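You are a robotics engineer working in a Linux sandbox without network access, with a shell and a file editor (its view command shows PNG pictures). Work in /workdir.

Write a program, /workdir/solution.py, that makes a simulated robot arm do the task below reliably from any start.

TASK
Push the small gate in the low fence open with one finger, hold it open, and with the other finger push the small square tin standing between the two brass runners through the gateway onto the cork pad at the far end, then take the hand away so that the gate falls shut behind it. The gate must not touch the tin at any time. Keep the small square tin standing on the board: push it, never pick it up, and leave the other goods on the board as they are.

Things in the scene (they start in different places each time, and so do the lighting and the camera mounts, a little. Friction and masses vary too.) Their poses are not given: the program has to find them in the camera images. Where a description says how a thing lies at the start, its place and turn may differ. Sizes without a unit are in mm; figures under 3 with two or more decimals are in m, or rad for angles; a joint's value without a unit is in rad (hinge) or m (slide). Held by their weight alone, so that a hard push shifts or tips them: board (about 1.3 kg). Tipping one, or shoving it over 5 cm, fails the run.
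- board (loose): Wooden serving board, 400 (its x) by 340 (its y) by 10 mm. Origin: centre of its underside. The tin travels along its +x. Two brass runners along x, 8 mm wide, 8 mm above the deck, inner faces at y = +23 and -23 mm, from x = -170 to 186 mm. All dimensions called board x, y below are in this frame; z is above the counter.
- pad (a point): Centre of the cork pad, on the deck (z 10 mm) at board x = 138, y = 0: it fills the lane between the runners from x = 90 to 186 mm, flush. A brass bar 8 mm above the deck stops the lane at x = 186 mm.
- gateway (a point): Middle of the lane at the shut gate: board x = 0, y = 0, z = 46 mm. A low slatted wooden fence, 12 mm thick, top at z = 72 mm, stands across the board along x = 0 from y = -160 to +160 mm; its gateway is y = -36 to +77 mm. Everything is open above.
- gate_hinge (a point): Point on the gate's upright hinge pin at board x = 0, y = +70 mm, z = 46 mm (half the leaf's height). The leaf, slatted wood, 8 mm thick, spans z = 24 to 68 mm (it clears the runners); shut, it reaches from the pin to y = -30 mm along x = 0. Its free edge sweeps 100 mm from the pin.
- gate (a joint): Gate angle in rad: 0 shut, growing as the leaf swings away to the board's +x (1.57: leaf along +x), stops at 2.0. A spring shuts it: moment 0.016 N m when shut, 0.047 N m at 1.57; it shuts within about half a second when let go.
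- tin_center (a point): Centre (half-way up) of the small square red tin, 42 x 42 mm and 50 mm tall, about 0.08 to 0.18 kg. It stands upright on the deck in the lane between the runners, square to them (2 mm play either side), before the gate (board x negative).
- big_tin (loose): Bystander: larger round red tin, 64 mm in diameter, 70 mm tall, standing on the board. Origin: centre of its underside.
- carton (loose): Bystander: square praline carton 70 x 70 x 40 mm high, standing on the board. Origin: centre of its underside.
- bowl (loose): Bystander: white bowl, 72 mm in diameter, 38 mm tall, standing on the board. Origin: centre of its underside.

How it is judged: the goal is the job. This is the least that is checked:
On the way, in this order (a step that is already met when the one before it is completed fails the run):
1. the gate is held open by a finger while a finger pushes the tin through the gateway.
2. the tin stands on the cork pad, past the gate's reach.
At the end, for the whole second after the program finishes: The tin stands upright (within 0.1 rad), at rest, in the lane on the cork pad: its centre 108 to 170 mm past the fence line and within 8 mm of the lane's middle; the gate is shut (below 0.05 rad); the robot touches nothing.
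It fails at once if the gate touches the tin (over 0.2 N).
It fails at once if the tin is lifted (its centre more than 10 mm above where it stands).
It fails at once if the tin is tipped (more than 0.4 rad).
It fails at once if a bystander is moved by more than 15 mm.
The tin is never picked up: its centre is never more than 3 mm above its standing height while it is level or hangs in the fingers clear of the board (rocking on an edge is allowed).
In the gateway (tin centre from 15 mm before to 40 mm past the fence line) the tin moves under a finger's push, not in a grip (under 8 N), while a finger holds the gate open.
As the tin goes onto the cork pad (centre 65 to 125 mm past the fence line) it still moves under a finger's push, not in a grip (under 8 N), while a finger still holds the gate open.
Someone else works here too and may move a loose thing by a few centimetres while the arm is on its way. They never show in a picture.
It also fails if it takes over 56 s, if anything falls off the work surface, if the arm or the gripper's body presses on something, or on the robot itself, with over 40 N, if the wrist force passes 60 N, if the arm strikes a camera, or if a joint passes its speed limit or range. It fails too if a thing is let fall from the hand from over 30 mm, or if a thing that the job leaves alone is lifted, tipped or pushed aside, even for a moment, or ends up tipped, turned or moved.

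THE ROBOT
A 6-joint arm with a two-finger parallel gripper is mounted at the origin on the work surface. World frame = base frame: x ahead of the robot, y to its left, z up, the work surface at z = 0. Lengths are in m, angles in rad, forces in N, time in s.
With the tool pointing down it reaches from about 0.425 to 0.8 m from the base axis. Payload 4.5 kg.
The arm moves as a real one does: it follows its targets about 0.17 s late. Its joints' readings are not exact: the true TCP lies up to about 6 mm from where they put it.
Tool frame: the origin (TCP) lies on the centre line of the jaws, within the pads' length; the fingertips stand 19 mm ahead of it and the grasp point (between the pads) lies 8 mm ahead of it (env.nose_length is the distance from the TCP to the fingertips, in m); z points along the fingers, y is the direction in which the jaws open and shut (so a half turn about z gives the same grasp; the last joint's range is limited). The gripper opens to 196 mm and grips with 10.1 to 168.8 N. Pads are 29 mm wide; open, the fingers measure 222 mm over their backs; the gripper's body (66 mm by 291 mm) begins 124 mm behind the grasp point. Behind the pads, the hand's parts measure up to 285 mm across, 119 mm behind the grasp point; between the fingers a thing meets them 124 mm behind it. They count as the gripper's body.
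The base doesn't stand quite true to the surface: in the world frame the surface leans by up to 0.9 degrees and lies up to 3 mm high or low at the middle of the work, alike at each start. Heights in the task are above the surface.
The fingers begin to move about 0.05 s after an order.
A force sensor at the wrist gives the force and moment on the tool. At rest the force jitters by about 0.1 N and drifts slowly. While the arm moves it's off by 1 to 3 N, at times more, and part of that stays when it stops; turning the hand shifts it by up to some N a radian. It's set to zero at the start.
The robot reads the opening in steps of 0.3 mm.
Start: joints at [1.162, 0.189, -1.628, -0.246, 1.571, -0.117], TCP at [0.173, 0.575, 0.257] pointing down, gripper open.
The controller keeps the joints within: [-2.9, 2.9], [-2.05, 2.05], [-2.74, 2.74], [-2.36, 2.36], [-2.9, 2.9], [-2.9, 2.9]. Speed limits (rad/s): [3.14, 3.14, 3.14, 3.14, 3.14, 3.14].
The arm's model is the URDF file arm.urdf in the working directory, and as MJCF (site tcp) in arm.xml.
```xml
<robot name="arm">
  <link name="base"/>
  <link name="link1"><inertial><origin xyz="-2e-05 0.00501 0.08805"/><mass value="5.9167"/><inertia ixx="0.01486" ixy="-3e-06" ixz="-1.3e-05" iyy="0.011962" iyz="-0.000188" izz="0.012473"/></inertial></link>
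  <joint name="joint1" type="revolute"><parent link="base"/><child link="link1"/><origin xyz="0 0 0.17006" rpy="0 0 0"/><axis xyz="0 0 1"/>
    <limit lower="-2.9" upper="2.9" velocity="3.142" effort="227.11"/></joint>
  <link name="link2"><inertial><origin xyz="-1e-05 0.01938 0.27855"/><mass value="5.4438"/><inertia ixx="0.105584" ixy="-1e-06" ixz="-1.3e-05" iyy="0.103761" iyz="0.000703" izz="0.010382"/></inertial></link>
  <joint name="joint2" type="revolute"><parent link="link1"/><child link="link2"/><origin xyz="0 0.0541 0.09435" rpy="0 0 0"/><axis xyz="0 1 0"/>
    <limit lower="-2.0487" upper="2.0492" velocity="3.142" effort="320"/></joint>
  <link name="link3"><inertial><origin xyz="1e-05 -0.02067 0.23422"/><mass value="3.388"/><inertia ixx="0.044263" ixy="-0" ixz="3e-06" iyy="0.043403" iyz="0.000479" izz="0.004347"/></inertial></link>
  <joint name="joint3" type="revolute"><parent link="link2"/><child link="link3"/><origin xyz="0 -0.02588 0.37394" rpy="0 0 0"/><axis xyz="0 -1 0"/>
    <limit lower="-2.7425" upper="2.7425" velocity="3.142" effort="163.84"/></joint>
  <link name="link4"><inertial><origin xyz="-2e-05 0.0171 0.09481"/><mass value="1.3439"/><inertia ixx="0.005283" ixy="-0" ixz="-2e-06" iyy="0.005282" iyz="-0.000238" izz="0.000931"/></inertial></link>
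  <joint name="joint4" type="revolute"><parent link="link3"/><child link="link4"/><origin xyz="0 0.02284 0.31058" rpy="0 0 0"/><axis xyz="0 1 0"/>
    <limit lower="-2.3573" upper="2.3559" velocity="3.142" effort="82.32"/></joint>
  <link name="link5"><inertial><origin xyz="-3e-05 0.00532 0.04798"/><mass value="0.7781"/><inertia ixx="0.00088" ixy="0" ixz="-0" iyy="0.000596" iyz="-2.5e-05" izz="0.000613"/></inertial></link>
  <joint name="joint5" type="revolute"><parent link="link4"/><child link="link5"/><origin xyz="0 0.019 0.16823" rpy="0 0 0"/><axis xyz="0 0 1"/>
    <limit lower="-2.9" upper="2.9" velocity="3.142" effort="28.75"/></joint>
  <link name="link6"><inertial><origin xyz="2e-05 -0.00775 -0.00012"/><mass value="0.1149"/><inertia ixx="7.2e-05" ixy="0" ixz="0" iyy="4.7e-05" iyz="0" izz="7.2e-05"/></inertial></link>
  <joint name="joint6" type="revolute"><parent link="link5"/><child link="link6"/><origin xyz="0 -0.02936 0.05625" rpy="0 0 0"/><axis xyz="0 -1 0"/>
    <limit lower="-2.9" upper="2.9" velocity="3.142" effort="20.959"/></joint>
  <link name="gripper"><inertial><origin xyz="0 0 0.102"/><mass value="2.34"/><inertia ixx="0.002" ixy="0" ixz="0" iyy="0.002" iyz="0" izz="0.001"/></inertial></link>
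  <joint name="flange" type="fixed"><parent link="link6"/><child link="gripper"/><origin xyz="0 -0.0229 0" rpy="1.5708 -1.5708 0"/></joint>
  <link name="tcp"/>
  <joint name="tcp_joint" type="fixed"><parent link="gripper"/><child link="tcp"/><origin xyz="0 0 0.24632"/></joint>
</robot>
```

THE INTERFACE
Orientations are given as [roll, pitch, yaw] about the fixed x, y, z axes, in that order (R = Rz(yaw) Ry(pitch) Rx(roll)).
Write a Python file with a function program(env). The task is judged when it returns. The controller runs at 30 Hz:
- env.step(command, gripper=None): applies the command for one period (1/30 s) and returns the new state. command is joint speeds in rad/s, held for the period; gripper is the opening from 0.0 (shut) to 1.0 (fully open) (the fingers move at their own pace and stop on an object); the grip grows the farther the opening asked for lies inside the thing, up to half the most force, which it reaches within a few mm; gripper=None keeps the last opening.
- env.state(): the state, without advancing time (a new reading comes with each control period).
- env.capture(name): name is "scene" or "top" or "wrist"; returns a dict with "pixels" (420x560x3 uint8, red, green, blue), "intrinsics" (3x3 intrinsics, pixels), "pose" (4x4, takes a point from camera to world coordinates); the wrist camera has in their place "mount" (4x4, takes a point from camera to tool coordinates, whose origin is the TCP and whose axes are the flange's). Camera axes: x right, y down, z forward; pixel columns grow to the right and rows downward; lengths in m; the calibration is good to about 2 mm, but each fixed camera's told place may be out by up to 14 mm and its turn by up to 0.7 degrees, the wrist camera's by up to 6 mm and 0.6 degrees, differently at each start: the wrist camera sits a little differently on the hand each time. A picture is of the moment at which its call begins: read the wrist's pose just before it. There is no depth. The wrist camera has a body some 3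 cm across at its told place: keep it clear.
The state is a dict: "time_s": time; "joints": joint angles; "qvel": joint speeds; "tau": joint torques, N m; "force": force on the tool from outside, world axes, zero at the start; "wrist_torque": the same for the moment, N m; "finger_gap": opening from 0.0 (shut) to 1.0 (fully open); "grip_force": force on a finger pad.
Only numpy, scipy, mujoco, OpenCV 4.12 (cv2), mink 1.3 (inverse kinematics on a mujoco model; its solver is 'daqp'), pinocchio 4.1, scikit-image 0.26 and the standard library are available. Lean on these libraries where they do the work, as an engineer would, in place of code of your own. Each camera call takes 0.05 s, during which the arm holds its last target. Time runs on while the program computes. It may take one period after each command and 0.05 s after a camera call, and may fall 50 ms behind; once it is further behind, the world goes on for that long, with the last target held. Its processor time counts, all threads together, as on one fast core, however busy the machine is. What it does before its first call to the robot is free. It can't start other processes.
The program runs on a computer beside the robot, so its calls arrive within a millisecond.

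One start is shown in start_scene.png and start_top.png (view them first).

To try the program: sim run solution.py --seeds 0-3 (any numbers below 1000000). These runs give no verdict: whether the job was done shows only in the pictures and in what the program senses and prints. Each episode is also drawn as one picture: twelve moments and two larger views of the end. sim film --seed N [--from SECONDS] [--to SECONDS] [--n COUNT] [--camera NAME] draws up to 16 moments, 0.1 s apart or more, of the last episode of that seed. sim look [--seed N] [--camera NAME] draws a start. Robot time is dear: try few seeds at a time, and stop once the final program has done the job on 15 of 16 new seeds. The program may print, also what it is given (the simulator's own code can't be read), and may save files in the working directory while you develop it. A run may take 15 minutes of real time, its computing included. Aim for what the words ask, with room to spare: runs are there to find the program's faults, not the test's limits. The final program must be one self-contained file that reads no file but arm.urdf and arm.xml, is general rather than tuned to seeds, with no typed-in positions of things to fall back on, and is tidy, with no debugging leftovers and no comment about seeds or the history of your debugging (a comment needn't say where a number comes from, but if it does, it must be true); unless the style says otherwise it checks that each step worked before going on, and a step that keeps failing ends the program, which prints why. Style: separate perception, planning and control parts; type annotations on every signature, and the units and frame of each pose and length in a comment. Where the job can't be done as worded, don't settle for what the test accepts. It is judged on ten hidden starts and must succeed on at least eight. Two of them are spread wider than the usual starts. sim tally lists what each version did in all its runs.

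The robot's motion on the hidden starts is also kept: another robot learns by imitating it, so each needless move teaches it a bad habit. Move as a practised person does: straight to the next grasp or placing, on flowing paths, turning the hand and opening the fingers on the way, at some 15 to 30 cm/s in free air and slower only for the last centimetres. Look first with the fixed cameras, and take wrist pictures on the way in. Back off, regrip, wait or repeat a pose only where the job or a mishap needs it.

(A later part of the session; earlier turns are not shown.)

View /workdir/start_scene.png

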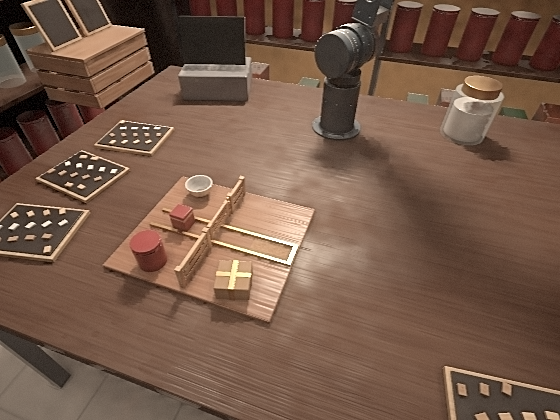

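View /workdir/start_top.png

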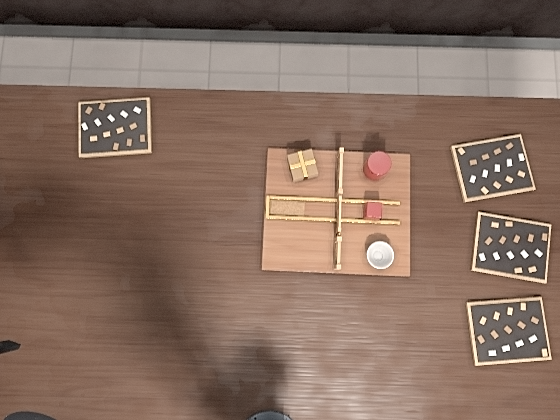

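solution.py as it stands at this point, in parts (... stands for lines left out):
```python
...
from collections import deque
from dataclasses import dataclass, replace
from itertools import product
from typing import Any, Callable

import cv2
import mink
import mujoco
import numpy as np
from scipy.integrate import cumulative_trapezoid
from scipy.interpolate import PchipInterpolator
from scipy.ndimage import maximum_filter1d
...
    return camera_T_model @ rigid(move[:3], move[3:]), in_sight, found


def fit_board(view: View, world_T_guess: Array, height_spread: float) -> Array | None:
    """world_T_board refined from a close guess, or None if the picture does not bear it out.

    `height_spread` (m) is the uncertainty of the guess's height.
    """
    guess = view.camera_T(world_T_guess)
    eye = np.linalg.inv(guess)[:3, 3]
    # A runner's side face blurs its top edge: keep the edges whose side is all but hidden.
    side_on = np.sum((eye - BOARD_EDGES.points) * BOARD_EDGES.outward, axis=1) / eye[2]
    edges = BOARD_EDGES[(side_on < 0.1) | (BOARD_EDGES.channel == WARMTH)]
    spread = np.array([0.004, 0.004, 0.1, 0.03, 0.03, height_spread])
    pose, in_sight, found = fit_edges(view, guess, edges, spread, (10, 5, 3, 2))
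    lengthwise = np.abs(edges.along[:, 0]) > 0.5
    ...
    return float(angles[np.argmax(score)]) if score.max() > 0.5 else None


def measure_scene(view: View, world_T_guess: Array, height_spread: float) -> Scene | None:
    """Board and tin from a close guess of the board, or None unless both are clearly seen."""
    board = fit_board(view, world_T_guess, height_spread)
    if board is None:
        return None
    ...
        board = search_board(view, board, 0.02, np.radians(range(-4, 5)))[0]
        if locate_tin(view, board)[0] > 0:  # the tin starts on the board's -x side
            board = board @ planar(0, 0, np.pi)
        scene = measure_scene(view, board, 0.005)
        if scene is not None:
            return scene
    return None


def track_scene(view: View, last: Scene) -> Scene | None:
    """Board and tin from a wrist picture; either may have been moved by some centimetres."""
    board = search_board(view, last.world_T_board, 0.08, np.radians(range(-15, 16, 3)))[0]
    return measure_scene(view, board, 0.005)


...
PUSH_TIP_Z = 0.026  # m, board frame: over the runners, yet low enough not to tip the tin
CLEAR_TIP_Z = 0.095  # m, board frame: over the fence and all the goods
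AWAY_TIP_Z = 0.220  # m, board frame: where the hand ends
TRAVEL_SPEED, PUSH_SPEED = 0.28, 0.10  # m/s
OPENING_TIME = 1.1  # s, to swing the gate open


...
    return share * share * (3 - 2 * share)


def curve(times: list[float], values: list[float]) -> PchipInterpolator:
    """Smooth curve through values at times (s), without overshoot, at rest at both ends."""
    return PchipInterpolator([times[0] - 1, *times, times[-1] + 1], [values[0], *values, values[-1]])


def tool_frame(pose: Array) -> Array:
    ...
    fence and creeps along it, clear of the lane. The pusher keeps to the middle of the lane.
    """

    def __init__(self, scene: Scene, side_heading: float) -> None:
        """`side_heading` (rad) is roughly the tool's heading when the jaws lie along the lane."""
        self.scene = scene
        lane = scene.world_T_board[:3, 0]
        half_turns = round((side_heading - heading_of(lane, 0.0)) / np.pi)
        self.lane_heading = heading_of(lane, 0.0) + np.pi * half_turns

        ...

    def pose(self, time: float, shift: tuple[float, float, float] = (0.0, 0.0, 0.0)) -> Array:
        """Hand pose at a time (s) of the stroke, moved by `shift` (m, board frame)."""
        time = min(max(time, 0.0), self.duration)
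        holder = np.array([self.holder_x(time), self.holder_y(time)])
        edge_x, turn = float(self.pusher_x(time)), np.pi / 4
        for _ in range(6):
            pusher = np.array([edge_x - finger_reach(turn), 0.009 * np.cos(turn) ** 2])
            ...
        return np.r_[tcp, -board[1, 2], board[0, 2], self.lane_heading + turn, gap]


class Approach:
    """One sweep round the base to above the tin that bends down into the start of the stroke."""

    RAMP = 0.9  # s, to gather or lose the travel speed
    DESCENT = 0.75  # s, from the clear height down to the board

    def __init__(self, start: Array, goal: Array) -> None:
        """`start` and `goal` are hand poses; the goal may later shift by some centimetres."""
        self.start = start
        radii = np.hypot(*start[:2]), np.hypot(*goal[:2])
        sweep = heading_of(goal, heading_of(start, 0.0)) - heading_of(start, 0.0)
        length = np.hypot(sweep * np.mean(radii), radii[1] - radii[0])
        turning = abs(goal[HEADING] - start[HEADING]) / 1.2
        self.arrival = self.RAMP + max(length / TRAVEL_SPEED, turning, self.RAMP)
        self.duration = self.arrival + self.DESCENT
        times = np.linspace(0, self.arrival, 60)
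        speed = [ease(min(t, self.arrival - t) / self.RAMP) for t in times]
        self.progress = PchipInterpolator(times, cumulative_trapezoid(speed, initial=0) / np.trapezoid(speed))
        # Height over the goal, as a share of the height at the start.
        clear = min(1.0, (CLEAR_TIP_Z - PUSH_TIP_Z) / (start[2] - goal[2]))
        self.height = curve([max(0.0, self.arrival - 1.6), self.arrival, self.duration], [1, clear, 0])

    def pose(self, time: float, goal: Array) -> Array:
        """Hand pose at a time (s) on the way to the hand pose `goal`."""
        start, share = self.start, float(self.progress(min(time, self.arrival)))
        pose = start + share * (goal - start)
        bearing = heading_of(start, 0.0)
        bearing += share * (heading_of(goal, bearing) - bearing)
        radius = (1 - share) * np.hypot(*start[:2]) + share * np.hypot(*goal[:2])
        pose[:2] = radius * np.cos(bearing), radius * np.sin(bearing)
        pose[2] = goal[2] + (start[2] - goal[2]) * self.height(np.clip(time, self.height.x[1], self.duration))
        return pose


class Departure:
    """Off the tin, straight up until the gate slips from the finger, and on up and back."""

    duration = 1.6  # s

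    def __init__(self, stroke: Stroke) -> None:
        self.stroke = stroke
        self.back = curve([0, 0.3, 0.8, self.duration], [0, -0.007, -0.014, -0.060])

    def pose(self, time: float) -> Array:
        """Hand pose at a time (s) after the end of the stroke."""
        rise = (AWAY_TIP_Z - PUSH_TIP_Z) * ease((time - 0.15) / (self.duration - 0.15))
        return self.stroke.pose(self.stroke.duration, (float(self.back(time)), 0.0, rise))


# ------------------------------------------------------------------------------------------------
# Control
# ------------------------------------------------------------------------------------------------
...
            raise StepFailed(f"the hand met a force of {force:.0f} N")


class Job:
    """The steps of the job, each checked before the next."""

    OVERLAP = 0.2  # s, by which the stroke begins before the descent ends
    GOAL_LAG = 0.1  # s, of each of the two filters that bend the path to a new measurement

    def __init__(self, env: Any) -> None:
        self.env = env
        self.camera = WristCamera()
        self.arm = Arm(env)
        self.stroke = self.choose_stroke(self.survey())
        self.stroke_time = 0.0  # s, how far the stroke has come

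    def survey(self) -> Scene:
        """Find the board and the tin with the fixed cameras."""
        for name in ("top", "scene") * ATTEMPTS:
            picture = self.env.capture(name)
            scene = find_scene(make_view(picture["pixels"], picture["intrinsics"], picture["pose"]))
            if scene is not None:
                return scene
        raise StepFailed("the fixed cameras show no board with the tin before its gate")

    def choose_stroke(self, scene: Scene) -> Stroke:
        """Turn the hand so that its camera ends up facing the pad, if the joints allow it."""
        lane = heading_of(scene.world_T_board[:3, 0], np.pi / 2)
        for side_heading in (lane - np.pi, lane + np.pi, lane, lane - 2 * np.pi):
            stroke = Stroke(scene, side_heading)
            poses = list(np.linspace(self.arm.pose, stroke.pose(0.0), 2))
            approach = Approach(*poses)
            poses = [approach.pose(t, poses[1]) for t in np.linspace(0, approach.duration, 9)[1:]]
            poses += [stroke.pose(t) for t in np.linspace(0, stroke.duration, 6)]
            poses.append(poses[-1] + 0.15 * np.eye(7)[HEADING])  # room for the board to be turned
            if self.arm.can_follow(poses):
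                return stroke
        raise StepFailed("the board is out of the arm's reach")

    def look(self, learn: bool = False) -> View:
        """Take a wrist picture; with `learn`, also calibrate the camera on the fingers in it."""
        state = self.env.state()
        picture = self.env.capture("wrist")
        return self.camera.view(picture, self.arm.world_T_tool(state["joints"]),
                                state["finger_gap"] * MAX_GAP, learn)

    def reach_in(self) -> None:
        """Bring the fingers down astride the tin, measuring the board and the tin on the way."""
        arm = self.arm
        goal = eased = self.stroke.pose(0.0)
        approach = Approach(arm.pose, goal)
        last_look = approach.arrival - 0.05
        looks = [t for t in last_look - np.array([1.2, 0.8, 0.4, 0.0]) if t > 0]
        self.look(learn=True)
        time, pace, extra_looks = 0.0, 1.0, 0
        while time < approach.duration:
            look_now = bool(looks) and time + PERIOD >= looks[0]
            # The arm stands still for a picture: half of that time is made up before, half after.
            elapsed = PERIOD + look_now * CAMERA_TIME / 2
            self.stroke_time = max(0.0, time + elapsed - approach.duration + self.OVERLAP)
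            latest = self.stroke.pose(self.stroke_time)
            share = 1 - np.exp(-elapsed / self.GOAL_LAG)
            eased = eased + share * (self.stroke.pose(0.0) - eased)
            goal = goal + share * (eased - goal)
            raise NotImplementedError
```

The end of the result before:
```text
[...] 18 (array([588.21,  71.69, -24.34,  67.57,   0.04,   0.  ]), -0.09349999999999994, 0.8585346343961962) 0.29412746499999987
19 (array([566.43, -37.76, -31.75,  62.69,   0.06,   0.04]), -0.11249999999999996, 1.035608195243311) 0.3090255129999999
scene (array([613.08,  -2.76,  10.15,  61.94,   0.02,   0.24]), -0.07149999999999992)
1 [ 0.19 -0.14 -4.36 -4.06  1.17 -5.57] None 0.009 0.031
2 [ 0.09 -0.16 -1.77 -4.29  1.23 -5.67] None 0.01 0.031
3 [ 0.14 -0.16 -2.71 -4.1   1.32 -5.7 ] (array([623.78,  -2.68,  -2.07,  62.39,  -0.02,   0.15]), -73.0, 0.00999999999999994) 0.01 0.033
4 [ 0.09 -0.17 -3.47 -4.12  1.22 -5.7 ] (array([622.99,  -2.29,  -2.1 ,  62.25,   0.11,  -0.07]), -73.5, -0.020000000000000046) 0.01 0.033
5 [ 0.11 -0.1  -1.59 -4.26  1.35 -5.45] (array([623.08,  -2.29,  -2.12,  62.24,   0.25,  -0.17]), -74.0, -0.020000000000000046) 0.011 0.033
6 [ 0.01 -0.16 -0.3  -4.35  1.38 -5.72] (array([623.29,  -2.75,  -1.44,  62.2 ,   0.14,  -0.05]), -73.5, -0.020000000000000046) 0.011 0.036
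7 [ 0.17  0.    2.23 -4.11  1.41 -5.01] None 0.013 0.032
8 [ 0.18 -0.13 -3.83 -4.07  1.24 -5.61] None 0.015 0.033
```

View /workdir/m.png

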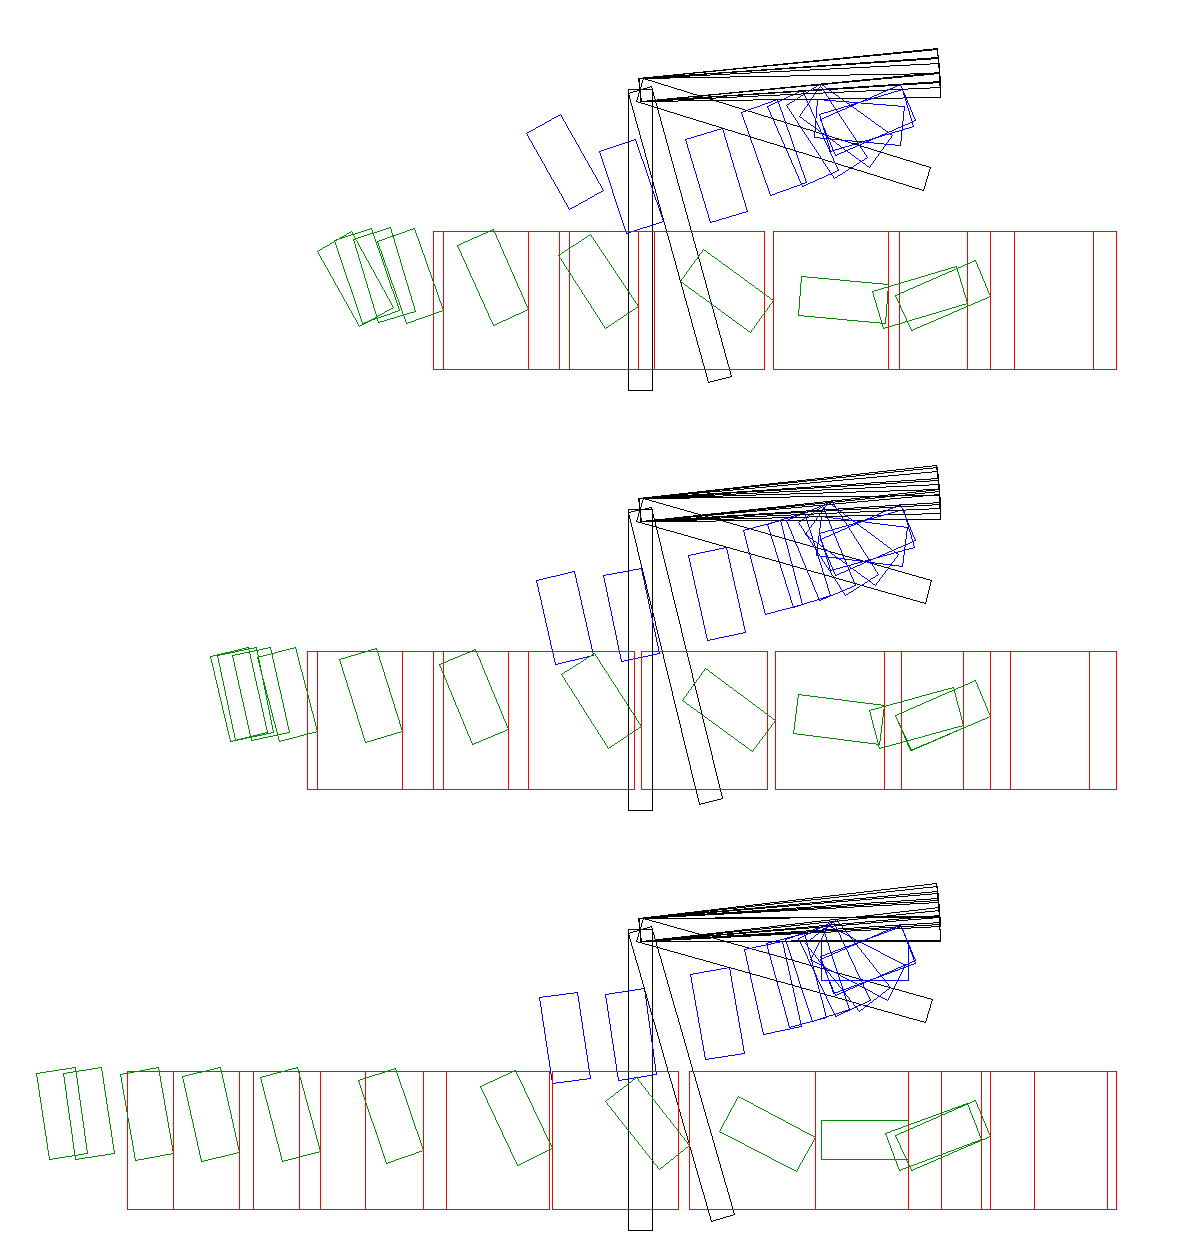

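```bash
cd /workdir; python - <<'E'
s=open('solution.py').read()
def rep(a,b):
    global s
    assert s.count(a)==1,a
    s=s.replace(a,b)
rep('''        scene = measure_scene(view, board, 0.005)
        if scene is not None:
            return scene
''','''        scene = measure_scene(view, board)
        if scene is not None:  # from so far off the height is poorly seen: set it on the surface
            board = scene.world_T_board
            return Scene(planar(*board[:2, 3], np.arctan2(board[1, 0], board[0, 0])), scene.tin_x)
''')
rep("return measure_scene(view, board, 0.005)","return measure_scene(view, board)")
rep("def measure_scene(view: View, world_T_guess: Array, height_spread: float)","def measure_scene(view: View, world_T_guess: Array)")
rep("fit_board(view, world_T_guess, height_spread)","fit_board(view, world_T_guess)")
rep('''def fit_board(view: View, world_T_guess: Array, height_spread: float) -> Array | None:
    """world_T_board refined from a close guess, or None if the picture does not bear it out.

    `height_spread` (m) is the uncertainty of the guess's height.
    """''','''def fit_board(view: View, world_T_guess: Array) -> Array | None:
    """world_T_board refined from a close guess, or None if the picture does not bear it out."""''')
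rep("0.03, 0.03, height_spread]","0.03, 0.03, 0.005]")
rep("from typing import Any, Callable","from typing import Any, Callable, Iterator")
rep('''    def __init__(self, scene: Scene, side_heading: float) -> None:
        """`side_heading` (rad) is roughly the tool's heading when the jaws lie along the lane."""''','''    def __init__(self, scene: Scene, rough_heading: float) -> None:
        """Of the tool's headings that lay the jaws along the lane, that near `rough_heading` (rad) is used."""''')
rep("round((side_heading -","round((rough_heading -")
a=s.index('class Approach'); b=s.index('class Departure')
s=s[:a]+'''class Approach:
    """One sweep round the base to above the tin, which bends down into the start of the stroke."""

    DESCENT = 0.75  # s, from the clear height down to the board
    OVERLAP = 0.2  # s, by which the stroke begins before the descent ends

    def __init__(self, start: Array, stroke: Stroke) -> None:
        """`start` is the hand pose to set out from."""
        self.start, self.stroke = start, stroke
        self.bends: list[tuple[Array, float, float]] = []  # pose offset, from when (s), over how long (s)
        goal = stroke.pose(0.0)
        radii = np.hypot(*start[:2]), np.hypot(*goal[:2])
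        sweep = heading_of(goal, heading_of(start, 0.0)) - heading_of(start, 0.0)
        length = np.hypot(sweep * np.mean(radii), radii[1] - radii[0])
        travel = max(length / TRAVEL_SPEED, abs(goal[HEADING] - start[HEADING]) / TURN_SPEED,
                     (start[2] - goal[2]) / TRAVEL_SPEED, 0.45)
        ramp = min(0.8, travel)
        self.arrival = travel + ramp  # s, when the hand is over its goal, at the clear height
        self.duration = self.arrival + self.DESCENT
        times = np.linspace(0, self.arrival, 60)
        covered = cumulative_trapezoid([ease(min(t, self.arrival - t) / ramp) for t in times], initial=0)
        self.progress = curve(times, covered / covered[-1])
        clear = min(1.0, (CLEAR_TIP_Z - PUSH_TIP_Z) / (start[2] - goal[2]))
        self.height_share = curve([max(0.0, self.arrival - 1.5), self.arrival, self.duration], [1, clear, 0])

    def retarget(self, stroke: Stroke, time: float) -> bool:
        """Bend the path to a new stroke from `time` (s) on; False if there is not the room left."""
        offset = self.stroke.pose(0.0) - stroke.pose(0.0)
        size = np.linalg.norm(offset[XYZ]) + 0.1 * abs(offset[HEADING]) + abs(offset[GAP]) / 2  # m
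        span = 0.35 + size / 0.2
        self.stroke = stroke
        self.bends.append((offset, time, span))
        return size * (1 - ease((self.arrival + 0.1 - time) / span)) < 0.004

    def pose(self, time: float) -> Array:
        """Hand pose at a time (s) on the way."""
        start, share = self.start, self.progress(time)
        goal = self.stroke.pose(time - self.duration + self.OVERLAP)
        for offset, since, span in self.bends:
            goal += offset * (1 - ease((time - since) / span))
        bearing = heading_of(start, 0.0)
        bearing += share * (heading_of(goal, bearing) - bearing)
        radius = (1 - share) * np.hypot(*start[:2]) + share * np.hypot(*goal[:2])
        height = goal[2] + (start[2] - goal[2]) * self.height_share(time)
        pose = start + share * (goal - start)
        pose[XYZ] = radius * np.cos(bearing), radius * np.sin(bearing), height
        return pose


'''+s[b:]
rep('''def curve(times: list[float], values: list[float]) -> PchipInterpolator:
    """Smooth curve through values at times (s), without overshoot, at rest at both ends."""
    return PchipInterpolator([times[0] - 1, *times, times[-1] + 1], [values[0], *values, values[-1]])
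''','''def curve(times: ArrayLike, values: ArrayLike) -> Callable[[float], float]:
    """Smooth curve through values at times (s), without overshoot, at rest at and past its ends."""
    spline = PchipInterpolator([times[0] - 1, *times, times[-1] + 1], [values[0], *values, values[-1]])
    return lambda time: float(spline(min(max(time, times[0]), times[-1])))
''')
rep("from scipy.integrate","from numpy.typing import ArrayLike\nfrom scipy.integrate")
rep("        time = min(max(time, 0.0), self.duration)\n","")
rep("float(self.pusher_x(time))","self.pusher_x(time)")
rep("float(self.back(time))","self.back(time)")
rep("0.28, 0.10  # m/s\n","0.27, 0.10  # m/s\nTURN_SPEED = 1.2  # rad/s, of the hand in free air\n")
s=s[:s.index('class Job')]+'''class Job:
    """The steps of the job, each checked before the next."""

    GATE_CHECK = OPENING_TIME + 0.15  # s of the stroke: the gate is open, the tin still short of it
    TIN_CHECK = 0.25  # s of the departure: the push has ended, the gate is still held

    def __init__(self, env: Any) -> None:
        self.env = env
        self.camera = WristCamera()
        self.arm = Arm(env)
        self.stroke = self.choose_stroke(self.survey())
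        self.path_time = 0.0  # s, how far along its present path the hand has been sent
        self.push_from = self.GATE_CHECK  # s of the stroke

    def run(self) -> None:
        """Do the job."""
        self.attempt("opening the gate", self.open_gate, self.lift_out)
        self.attempt("pushing the tin", self.push_tin, self.ease_off)
        self.leave()

    def attempt(self, name: str, step: Callable[[], None], recover: Callable[[], None]) -> None:
        """Do a step, recovering and trying again if it fails."""
        for _ in range(ATTEMPTS):
            try:
                return step()
            except StepFailed as failure:
                print(f"{name}: {failure}")
                recover()
        raise StepFailed(f"{name} failed {ATTEMPTS} times")

    def survey(self) -> Scene:
        """Find the board and the tin with the fixed cameras."""
        for name in ("top", "scene") * ATTEMPTS:
            picture = self.env.capture(name)
            scene = find_scene(make_view(picture["pixels"], picture["intrinsics"], picture["pose"]))
            if scene is not None:
                return scene
        raise StepFailed("the fixed cameras show no board with the tin in its lane")

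    def choose_stroke(self, scene: Scene) -> Stroke:
        """Plan the stroke, with the wrist camera ending up towards the pad if the joints allow it."""
        lane = heading_of(scene.world_T_board[:3, 0], np.pi / 2)
        for half_turns in (-1, 0, -2, 1):
            stroke = Stroke(scene, lane + half_turns * np.pi)
            approach = Approach(self.arm.pose, stroke)
            poses = [approach.pose(t) for t in np.linspace(0, approach.duration, 7)[1:]]
            poses += [stroke.pose(t) for t in np.linspace(0, stroke.duration, 5)[1:]]
            poses.append(poses[-1] + 0.1 * np.eye(7)[HEADING])  # room for the board to be turned
            if self.arm.can_follow(poses):
                return stroke
        raise StepFailed("the board is out of the arm's reach")

    def look(self, learn: bool = False) -> View:
        """Take a wrist picture; with `learn`, also calibrate the camera on the fingers in it."""
        state = self.env.state()
        picture = self.env.capture("wrist")
        return self.camera.view(picture, self.arm.world_T_tool(state["joints"]),
                                state["finger_gap"] * MAX_GAP, learn)

    def follow(self, path: Callable[[float], Array], begin: float, end: float) -> None:
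        """Send the hand along a path from time `begin` to `end` (s), watching the force.

        The target stands still for a picture, and there is one at either end of most stretches,
        so the first and the last step each make up for half of a picture's time.
        """
        count = max(1, round((end - begin - CAMERA_TIME) / PERIOD))
        times = np.linspace(begin + CAMERA_TIME / 2, end - CAMERA_TIME / 2, count + 1)
        for time in (*times[1:-1], end):
            self.path_time = time
            self.arm.step(path(time))
            self.arm.guard()

    def open_gate(self) -> None:
        """Reach in, measuring on the way, come down astride the tin and swing the gate open."""
        self.arm.tare()
        approach = Approach(self.arm.pose, self.stroke)
        self.look(learn=True)
        time, scene = 0.0, None
        for lead in (1.1, 0.55, 0.05):
            if approach.arrival - lead < 0.2:
                continue
            self.follow(approach.pose, time, approach.arrival - lead)
            time = self.path_time
            scene = track_scene(self.look(learn=True), self.stroke.scene)
            if scene is not None:
                self.stroke = Stroke(scene, self.stroke.lane_heading)
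                if not approach.retarget(self.stroke, time):
                    raise StepFailed("the board or the tin was moved at the last moment")
        if scene is None:
            raise StepFailed("the wrist camera does not see the board and the tin")
        if not self.camera.corrections:
            raise StepFailed("the wrist camera does not make out the fingers")

        stroke_start = approach.duration - approach.OVERLAP
        self.follow(approach.pose, time, stroke_start + self.GATE_CHECK)
        angle = gate_angle(self.look(), scene.world_T_board)
        if angle is not None and angle < 1.2:
            raise StepFailed(f"the gate is open by only {angle:.2f} rad")

    def lift_out(self) -> None:
        """Raise the fingers clear of the board, to where the camera sees all of it."""
        goal = self.arm.pose.copy()
        rise = max(0.0, 0.16 + TIP_Z - goal[2])
        goal[2] += rise
        self.arm.glide(goal, 0.4 + rise / 0.2)

    def push_tin(self) -> None:
        """Push the tin onto the pad, and see that it is there before the gate is let go."""
        stroke, departure = self.stroke, Departure(self.stroke)
        self.follow(departure.pose, self.push_from - stroke.duration, self.TIN_CHECK)
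        tin_x, _ = locate_tin(self.look(), stroke.scene.world_T_board)
        if tin_x < PAD_X - 0.015:
            raise StepFailed(f"the tin stands only {tin_x * 1000:.0f} mm past the fence")

    def ease_off(self) -> None:
        """Go back a little along the stroke, still holding the gate, and measure the board anew."""
        self.push_from = max(self.GATE_CHECK, self.stroke.duration + min(self.path_time, 0.0) - 0.5)
        self.arm.glide(self.stroke.pose(self.push_from), 0.6)
        board = fit_board(self.look(), self.stroke.scene.world_T_board)
        if board is not None:
            self.stroke = Stroke(replace(self.stroke.scene, world_T_board=board), self.stroke.lane_heading)
            self.arm.glide(self.stroke.pose(self.push_from), 0.4)

    def leave(self) -> None:
        """Take the hand away, and see that the gate has shut and the tin is on the pad."""
        departure = Departure(self.stroke)
        self.follow(departure.pose, self.TIN_CHECK, departure.duration)
        for _ in range(ATTEMPTS):
            self.arm.glide(self.arm.pose, ARM_LAG)
            view = self.look()
            scene = measure_scene(view, self.stroke.scene.world_T_board)
            angle = None if scene is None else gate_angle(view, scene.world_T_board)
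            if angle is not None and angle < 0.05 and abs(scene.tin_x - PAD_X) < 0.025:
                print(f"done: the tin stands {scene.tin_x * 1000:.0f} mm past the fence, the gate is shut")
                return
        raise StepFailed("the camera does not show the tin on the pad and the gate shut")


def program(env: Any) -> None:
    """Entry point: do the job, or say why not."""
    try:
        Job(env).run()
    except StepFailed as failure:
        print(f"stopped: {failure}")
'''
rep("Callable, Iterator","Callable")
rep('''"""Off the tin, straight up until the gate slips from the finger, and on up and back."""''','''"""From the stroke off the tin, up until the gate slips from the finger, and on up and back."""''')
rep('''"""Hand pose at a time (s) after the end of the stroke."""''','''"""Hand pose at a time (s) counted from the end of the stroke; before that, the stroke's."""''')
rep("self.stroke.pose(self.stroke.duration, (self.back","self.stroke.pose(self.stroke.duration + time, (self.back")
open('solution.py','w').write(s)
E
cat > dev/wrap.txt <<'E'


import pickle as _p, time as _t
_program=program
def _desc(T): return np.r_[T[:3,3]*1e3,np.degrees(Rotation.from_matrix(T[:3,:3]).as_euler('ZYX'))].round(1).tolist()
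def program(env):
    rec=dict(pics=[],steps=[],scenes=[])
    class E:
        def state(s): return env.state()
        def step(s,c,gripper=None):
            r=env.step(c,gripper=gripper); rec['steps'].append((r,np.array(c),gripper)); return r
        def capture(s,n):
            st=env.state(); c=env.capture(n); rec['pics'].append(dict(c,name=n,state=st)); return c
    G=globals()
    def wrap(n,f):
        o=G[n]
        def w(*a):
            r=o(*a); print(' %.2f'%env.state()['time_s'],n,f(r)); 
            if isinstance(r,Scene): rec['scenes'].append((env.state()['time_s'],r.world_T_board,r.tin_x))
            return r
        G[n]=w; return o
    sc=lambda r: r and (_desc(r.world_T_board),round(r.tin_x*1e3,1))
    old={n:wrap(n,f) for n,f in dict(find_scene=sc,track_scene=sc,gate_angle=lambda r:r and round(r,2)).items()}
    cams=[]; oi=WristCamera.__init__
    def ni(s): oi(s); cams.append(s)
    WristCamera.__init__=ni
    try: _program(E())
    finally:
        G.update(old); WristCamera.__init__=oi
        c=np.array(cams[0].corrections)*1e3; rec['corr']=c
        if len(c): print(' cal',len(c),np.median(c,0)[2:].round(1),np.ptp(c,axis=0)[2:].round(1))
        tt=np.array([r['time_s'] for r,_,_ in rec['steps']]); print(' gaps',[(round(a,2),round(b,3)) for a,b in zip(tt.tolist(),np.diff(tt).tolist()) if b>.035])
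        print(' maxF %.1f grip %.1f'%(max(np.linalg.norm(r['force']) for r,_,_ in rec['steps']),max(r['grip_force'] for r,_,_ in rec['steps'])))
        import os; n=len([f for f in os.listdir('data') if f.startswith('r')]); nm='data/r%03d_%d.pkl'%(n,int(rec['pics'][0]['pose'][0,3]*1e5)%1000); _p.dump(rec,open(nm,'wb')); print(' ',nm)
E
cat > dev/go.sh <<'E'
cat solution.py dev/wrap.txt > dev/logged.py; sim run dev/logged.py --seeds $1
E
sh dev/go.sh 0
```

```text
seed 0: ran (11.42 s, 0.19 s of it while the program computed)
  peaks (forces smoothed over 0.04 s; joint_speed as a share of its limit): {'wrist_N': 2.28, 'joint_speed': 0.4}
  printed:
     0.24 find_scene ([628.0, -0.9, 0.0, 61.8, 0.0, 0.0], -72.0)
     2.98 track_scene ([623.5, -1.8, 0.4, 62.2, -0.0, 0.1], -71.0)
     3.52 track_scene ([623.4, -2.4, -2.8, 62.4, 0.0, -0.0], -73.0)
     4.04 track_scene ([623.5, -2.7, -0.6, 62.3, -0.0, 0.0], -73.5)
     5.89 gate_angle None
     10.12 gate_angle 0.01
    done: the tin stands 140 mm past the fence, the gate is shut
     cal 3 [-0.4 -4.4  1.3 -5.5] [4.2 0.3 0.2 0.2]
     gaps [(2.92, 0.083), (3.48, 0.083), (3.99, 0.083), (5.84, 0.083), (8.56, 0.083)]
     maxF 7.2 grip 0.9
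      data/r000_981.pkl
seed 0 drawn, picture: /workdir/pics/film_2_0.png
1 run
```

View /workdir/pics/film_2_0.png

```bash
cd /workdir; sim film --seed 0 --from 4.3 --to 9.6 --n 16 --camera wrist;  sim film --seed 0 --from 4.3 --to 9.6 --n 16 --camera scene; python -c "
import pickle,cv2,numpy as np
r=pickle.load(open('data/r000_981.pkl','rb'))
im=[c['pixels'][:310,:,::-1] for c in r['pics'][2:]]
cv2.imwrite('m.png',cv2.resize(np.vstack([np.hstack(im[i:i+2]) for i in (0,2,4)]),None,fx=1.6,fy=1.6))
for s,c,g in r['steps'][110::3]: print(round(s['time_s'],2),s['force'].round(1),round(s['grip_force'],2),round(s['finger_gap'],3),round(g,3))
"
```

View /workdir/m.png

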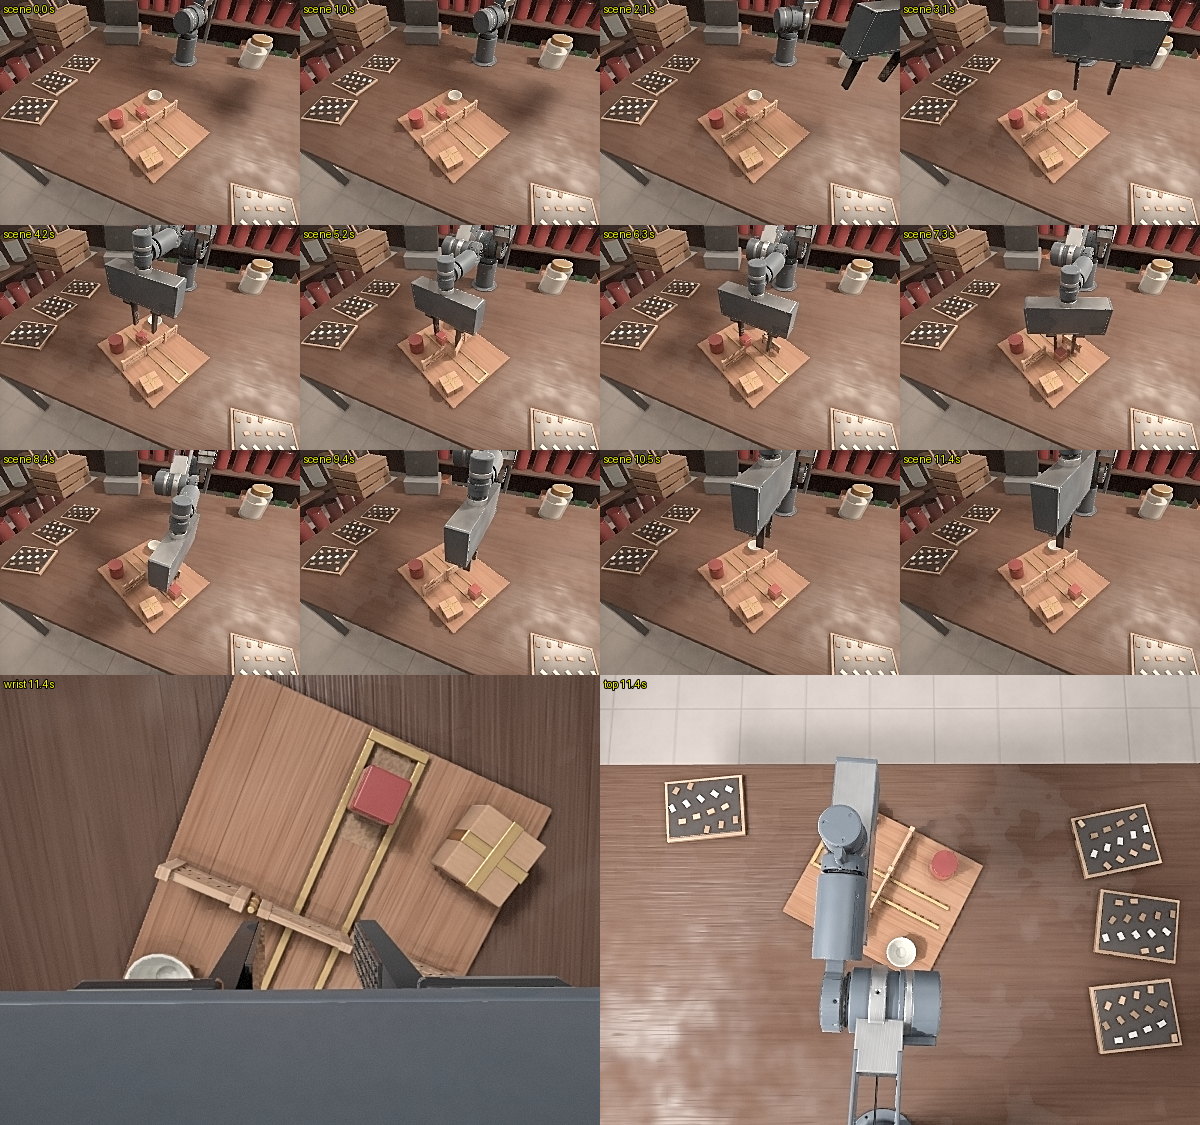

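```text
picture: /workdir/pics/part_0_0.png
picture: /workdir/pics/part_1_0.png
4.14 [ 1.2 -2.9 -0.4] 0.0 0.424 0.424
4.24 [ 1.5 -2.2  0.6] 0.0 0.424 0.424
4.34 [ 0.6 -2.  -0.5] 0.0 0.424 0.425
4.44 [ 1.3 -1.8 -0. ] 0.0 0.426 0.426
4.54 [ 1.7 -0.7 -0.6] 0.0 0.426 0.426
4.64 [ 1.8 -1.5 -0.7] 0.0 0.426 0.426
4.74 [ 1.3 -2.1 -0.4] 0.0 0.426 0.429
4.84 [ 1.  -2.2 -0.9] 0.0 0.433 0.446
4.94 [ 1.8 -1.7 -0.1] 0.0 0.452 0.475
5.04 [ 1.  -2.6 -0.2] 0.21 0.481 0.509
5.14 [-0.4 -2.5 -1.7] 0.2 0.515 0.543
5.24 [ 0.2 -4.2  0.1] 0.82 0.549 0.571
5.34 [ 0.6 -3.6 -0.1] 0.74 0.577 0.6
5.44 [ 0.9 -3.9  0.2] 0.68 0.606 0.633
5.54 [ 1.4 -3.2  0.3] 0.6 0.639 0.665
5.64 [ 0.9 -2.9 -0.1] 0.54 0.67 0.692
5.74 [ 2.  -2.9  0.6] 0.51 0.695 0.709
5.84 [ 1.9 -2.9 -0.4] 0.49 0.709 0.712
5.99 [ 2.  -2.4  0.2] 0.5 0.709 0.694
6.09 [ 1.8 -2.3 -0.5] 0.47 0.689 0.673
6.19 [ 1.5 -3.2 -0. ] 0.45 0.668 0.647
6.29 [ 1.  -3.1  0.3] 0.43 0.641 0.62
6.39 [ 1.6 -2.6 -0.3] 0.42 0.615 0.594
6.49 [ 0.8 -2.3 -0.7] 0.41 0.588 0.566
6.59 [ 1.2 -2.6 -0.7] 0.41 0.559 0.533
6.69 [ 2.9 -2.1  0.1] 0.41 0.527 0.498
6.79 [ 1.3 -2.7 -0.4] 0.41 0.492 0.461
6.89 [ 1.6 -2.3  1. ] 0.42 0.454 0.423
6.99 [ 2.  -2.   0.1] 0.43 0.415 0.385
7.09 [ 1.3 -1.1  0.5] 0.46 0.379 0.35
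7.19 [ 1.8 -0.9  0.7] 0.46 0.344 0.319
7.29 [ 1.3 -1.1 -0.7] 0.46 0.313 0.291
7.39 [1.6 0.1 1.5] 0.46 0.287 0.27
7.49 [1.7 0.3 1. ] 0.47 0.267 0.254
7.59 [ 1.8 -0.2 -0.5] 0.48 0.253 0.244
7.69 [0.8 0.2 0.3] 0.5 0.244 0.239
7.79 [1.6 0.8 0.3] 0.4 0.239 0.237
7.89 [2.  0.9 0.5] 0.48 0.237 0.238
7.99 [-0.4 -0.7 -0.2] 0.38 0.239 0.241
8.09 [0.5 0.5 0.4] 0.37 0.242 0.246
8.19 [0.4 0.8 0.2] 0.37 0.248 0.252
8.29 [ 1.1  0.2 -0.3] 0.36 0.253 0.257
8.39 [0.4 0.2 0.4] 0.37 0.256 0.259
8.49 [ 0.5 -0.2  0.1] 0.39 0.258 0.259
8.64 [-0.1 -0.6 -1. ] 0.29 0.258 0.259
8.74 [ 0.7  0.1 -1.5] 0.29 0.258 0.259
8.84 [-0.5  0.1 -2.3] 0.3 0.258 0.259
8.94 [-1.  -0.8 -1.6] 0.3 0.258 0.259
9.04 [-0.3 -0.5 -0.5] 0.31 0.258 0.259
9.14 [0.3 0.1 0.1] 0.0 0.258 0.259
9.24 [-0.1  0.7 -0.9] 0.0 0.258 0.259
9.34 [ 0.6  0.9 -0.3] 0.0 0.258 0.259
9.44 [-0.4  1.2  1.3] 0.0 0.258 0.259
9.54 [ 0.1  0.3 -1.1] 0.0 0.258 0.259
9.64 [ 1.3 -1.2  1. ] 0.0 0.258 0.259
9.74 [-0.3 -0.1  0.5] 0.0 0.258 0.259
9.84 [-0.5  0.2  1.3] 0.0 0.258 0.259
9.94 [-1.   0.2  0.4] 0.0 0.258 0.259
10.04 [-0.8  0.3  0.5] 0.0 0.258 0.259
```

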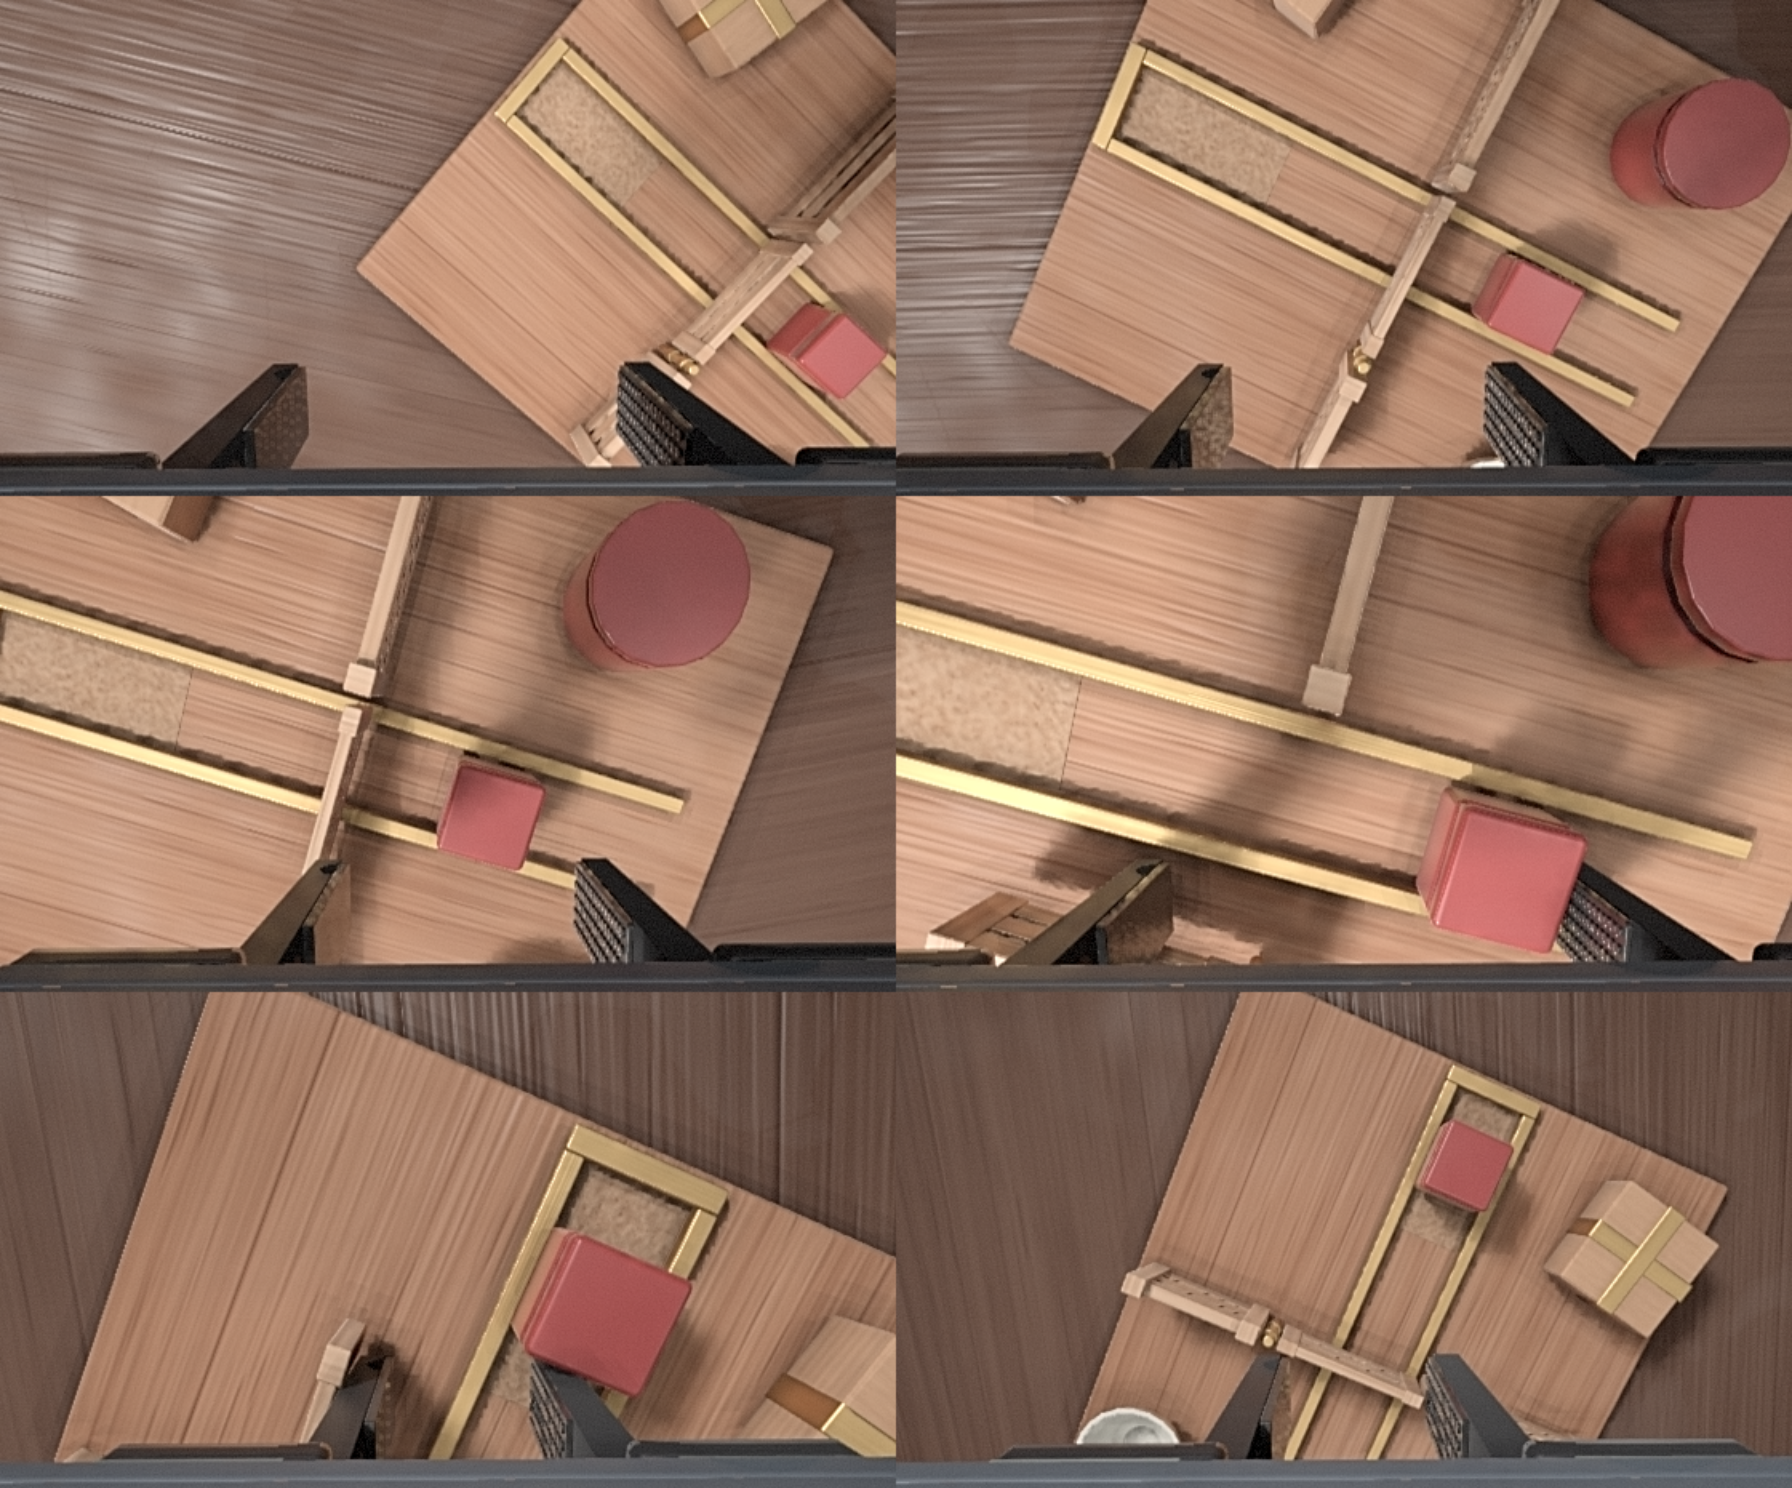

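View /workdir/pics/part_0_0.png

View /workdir/pics/part_1_0.png

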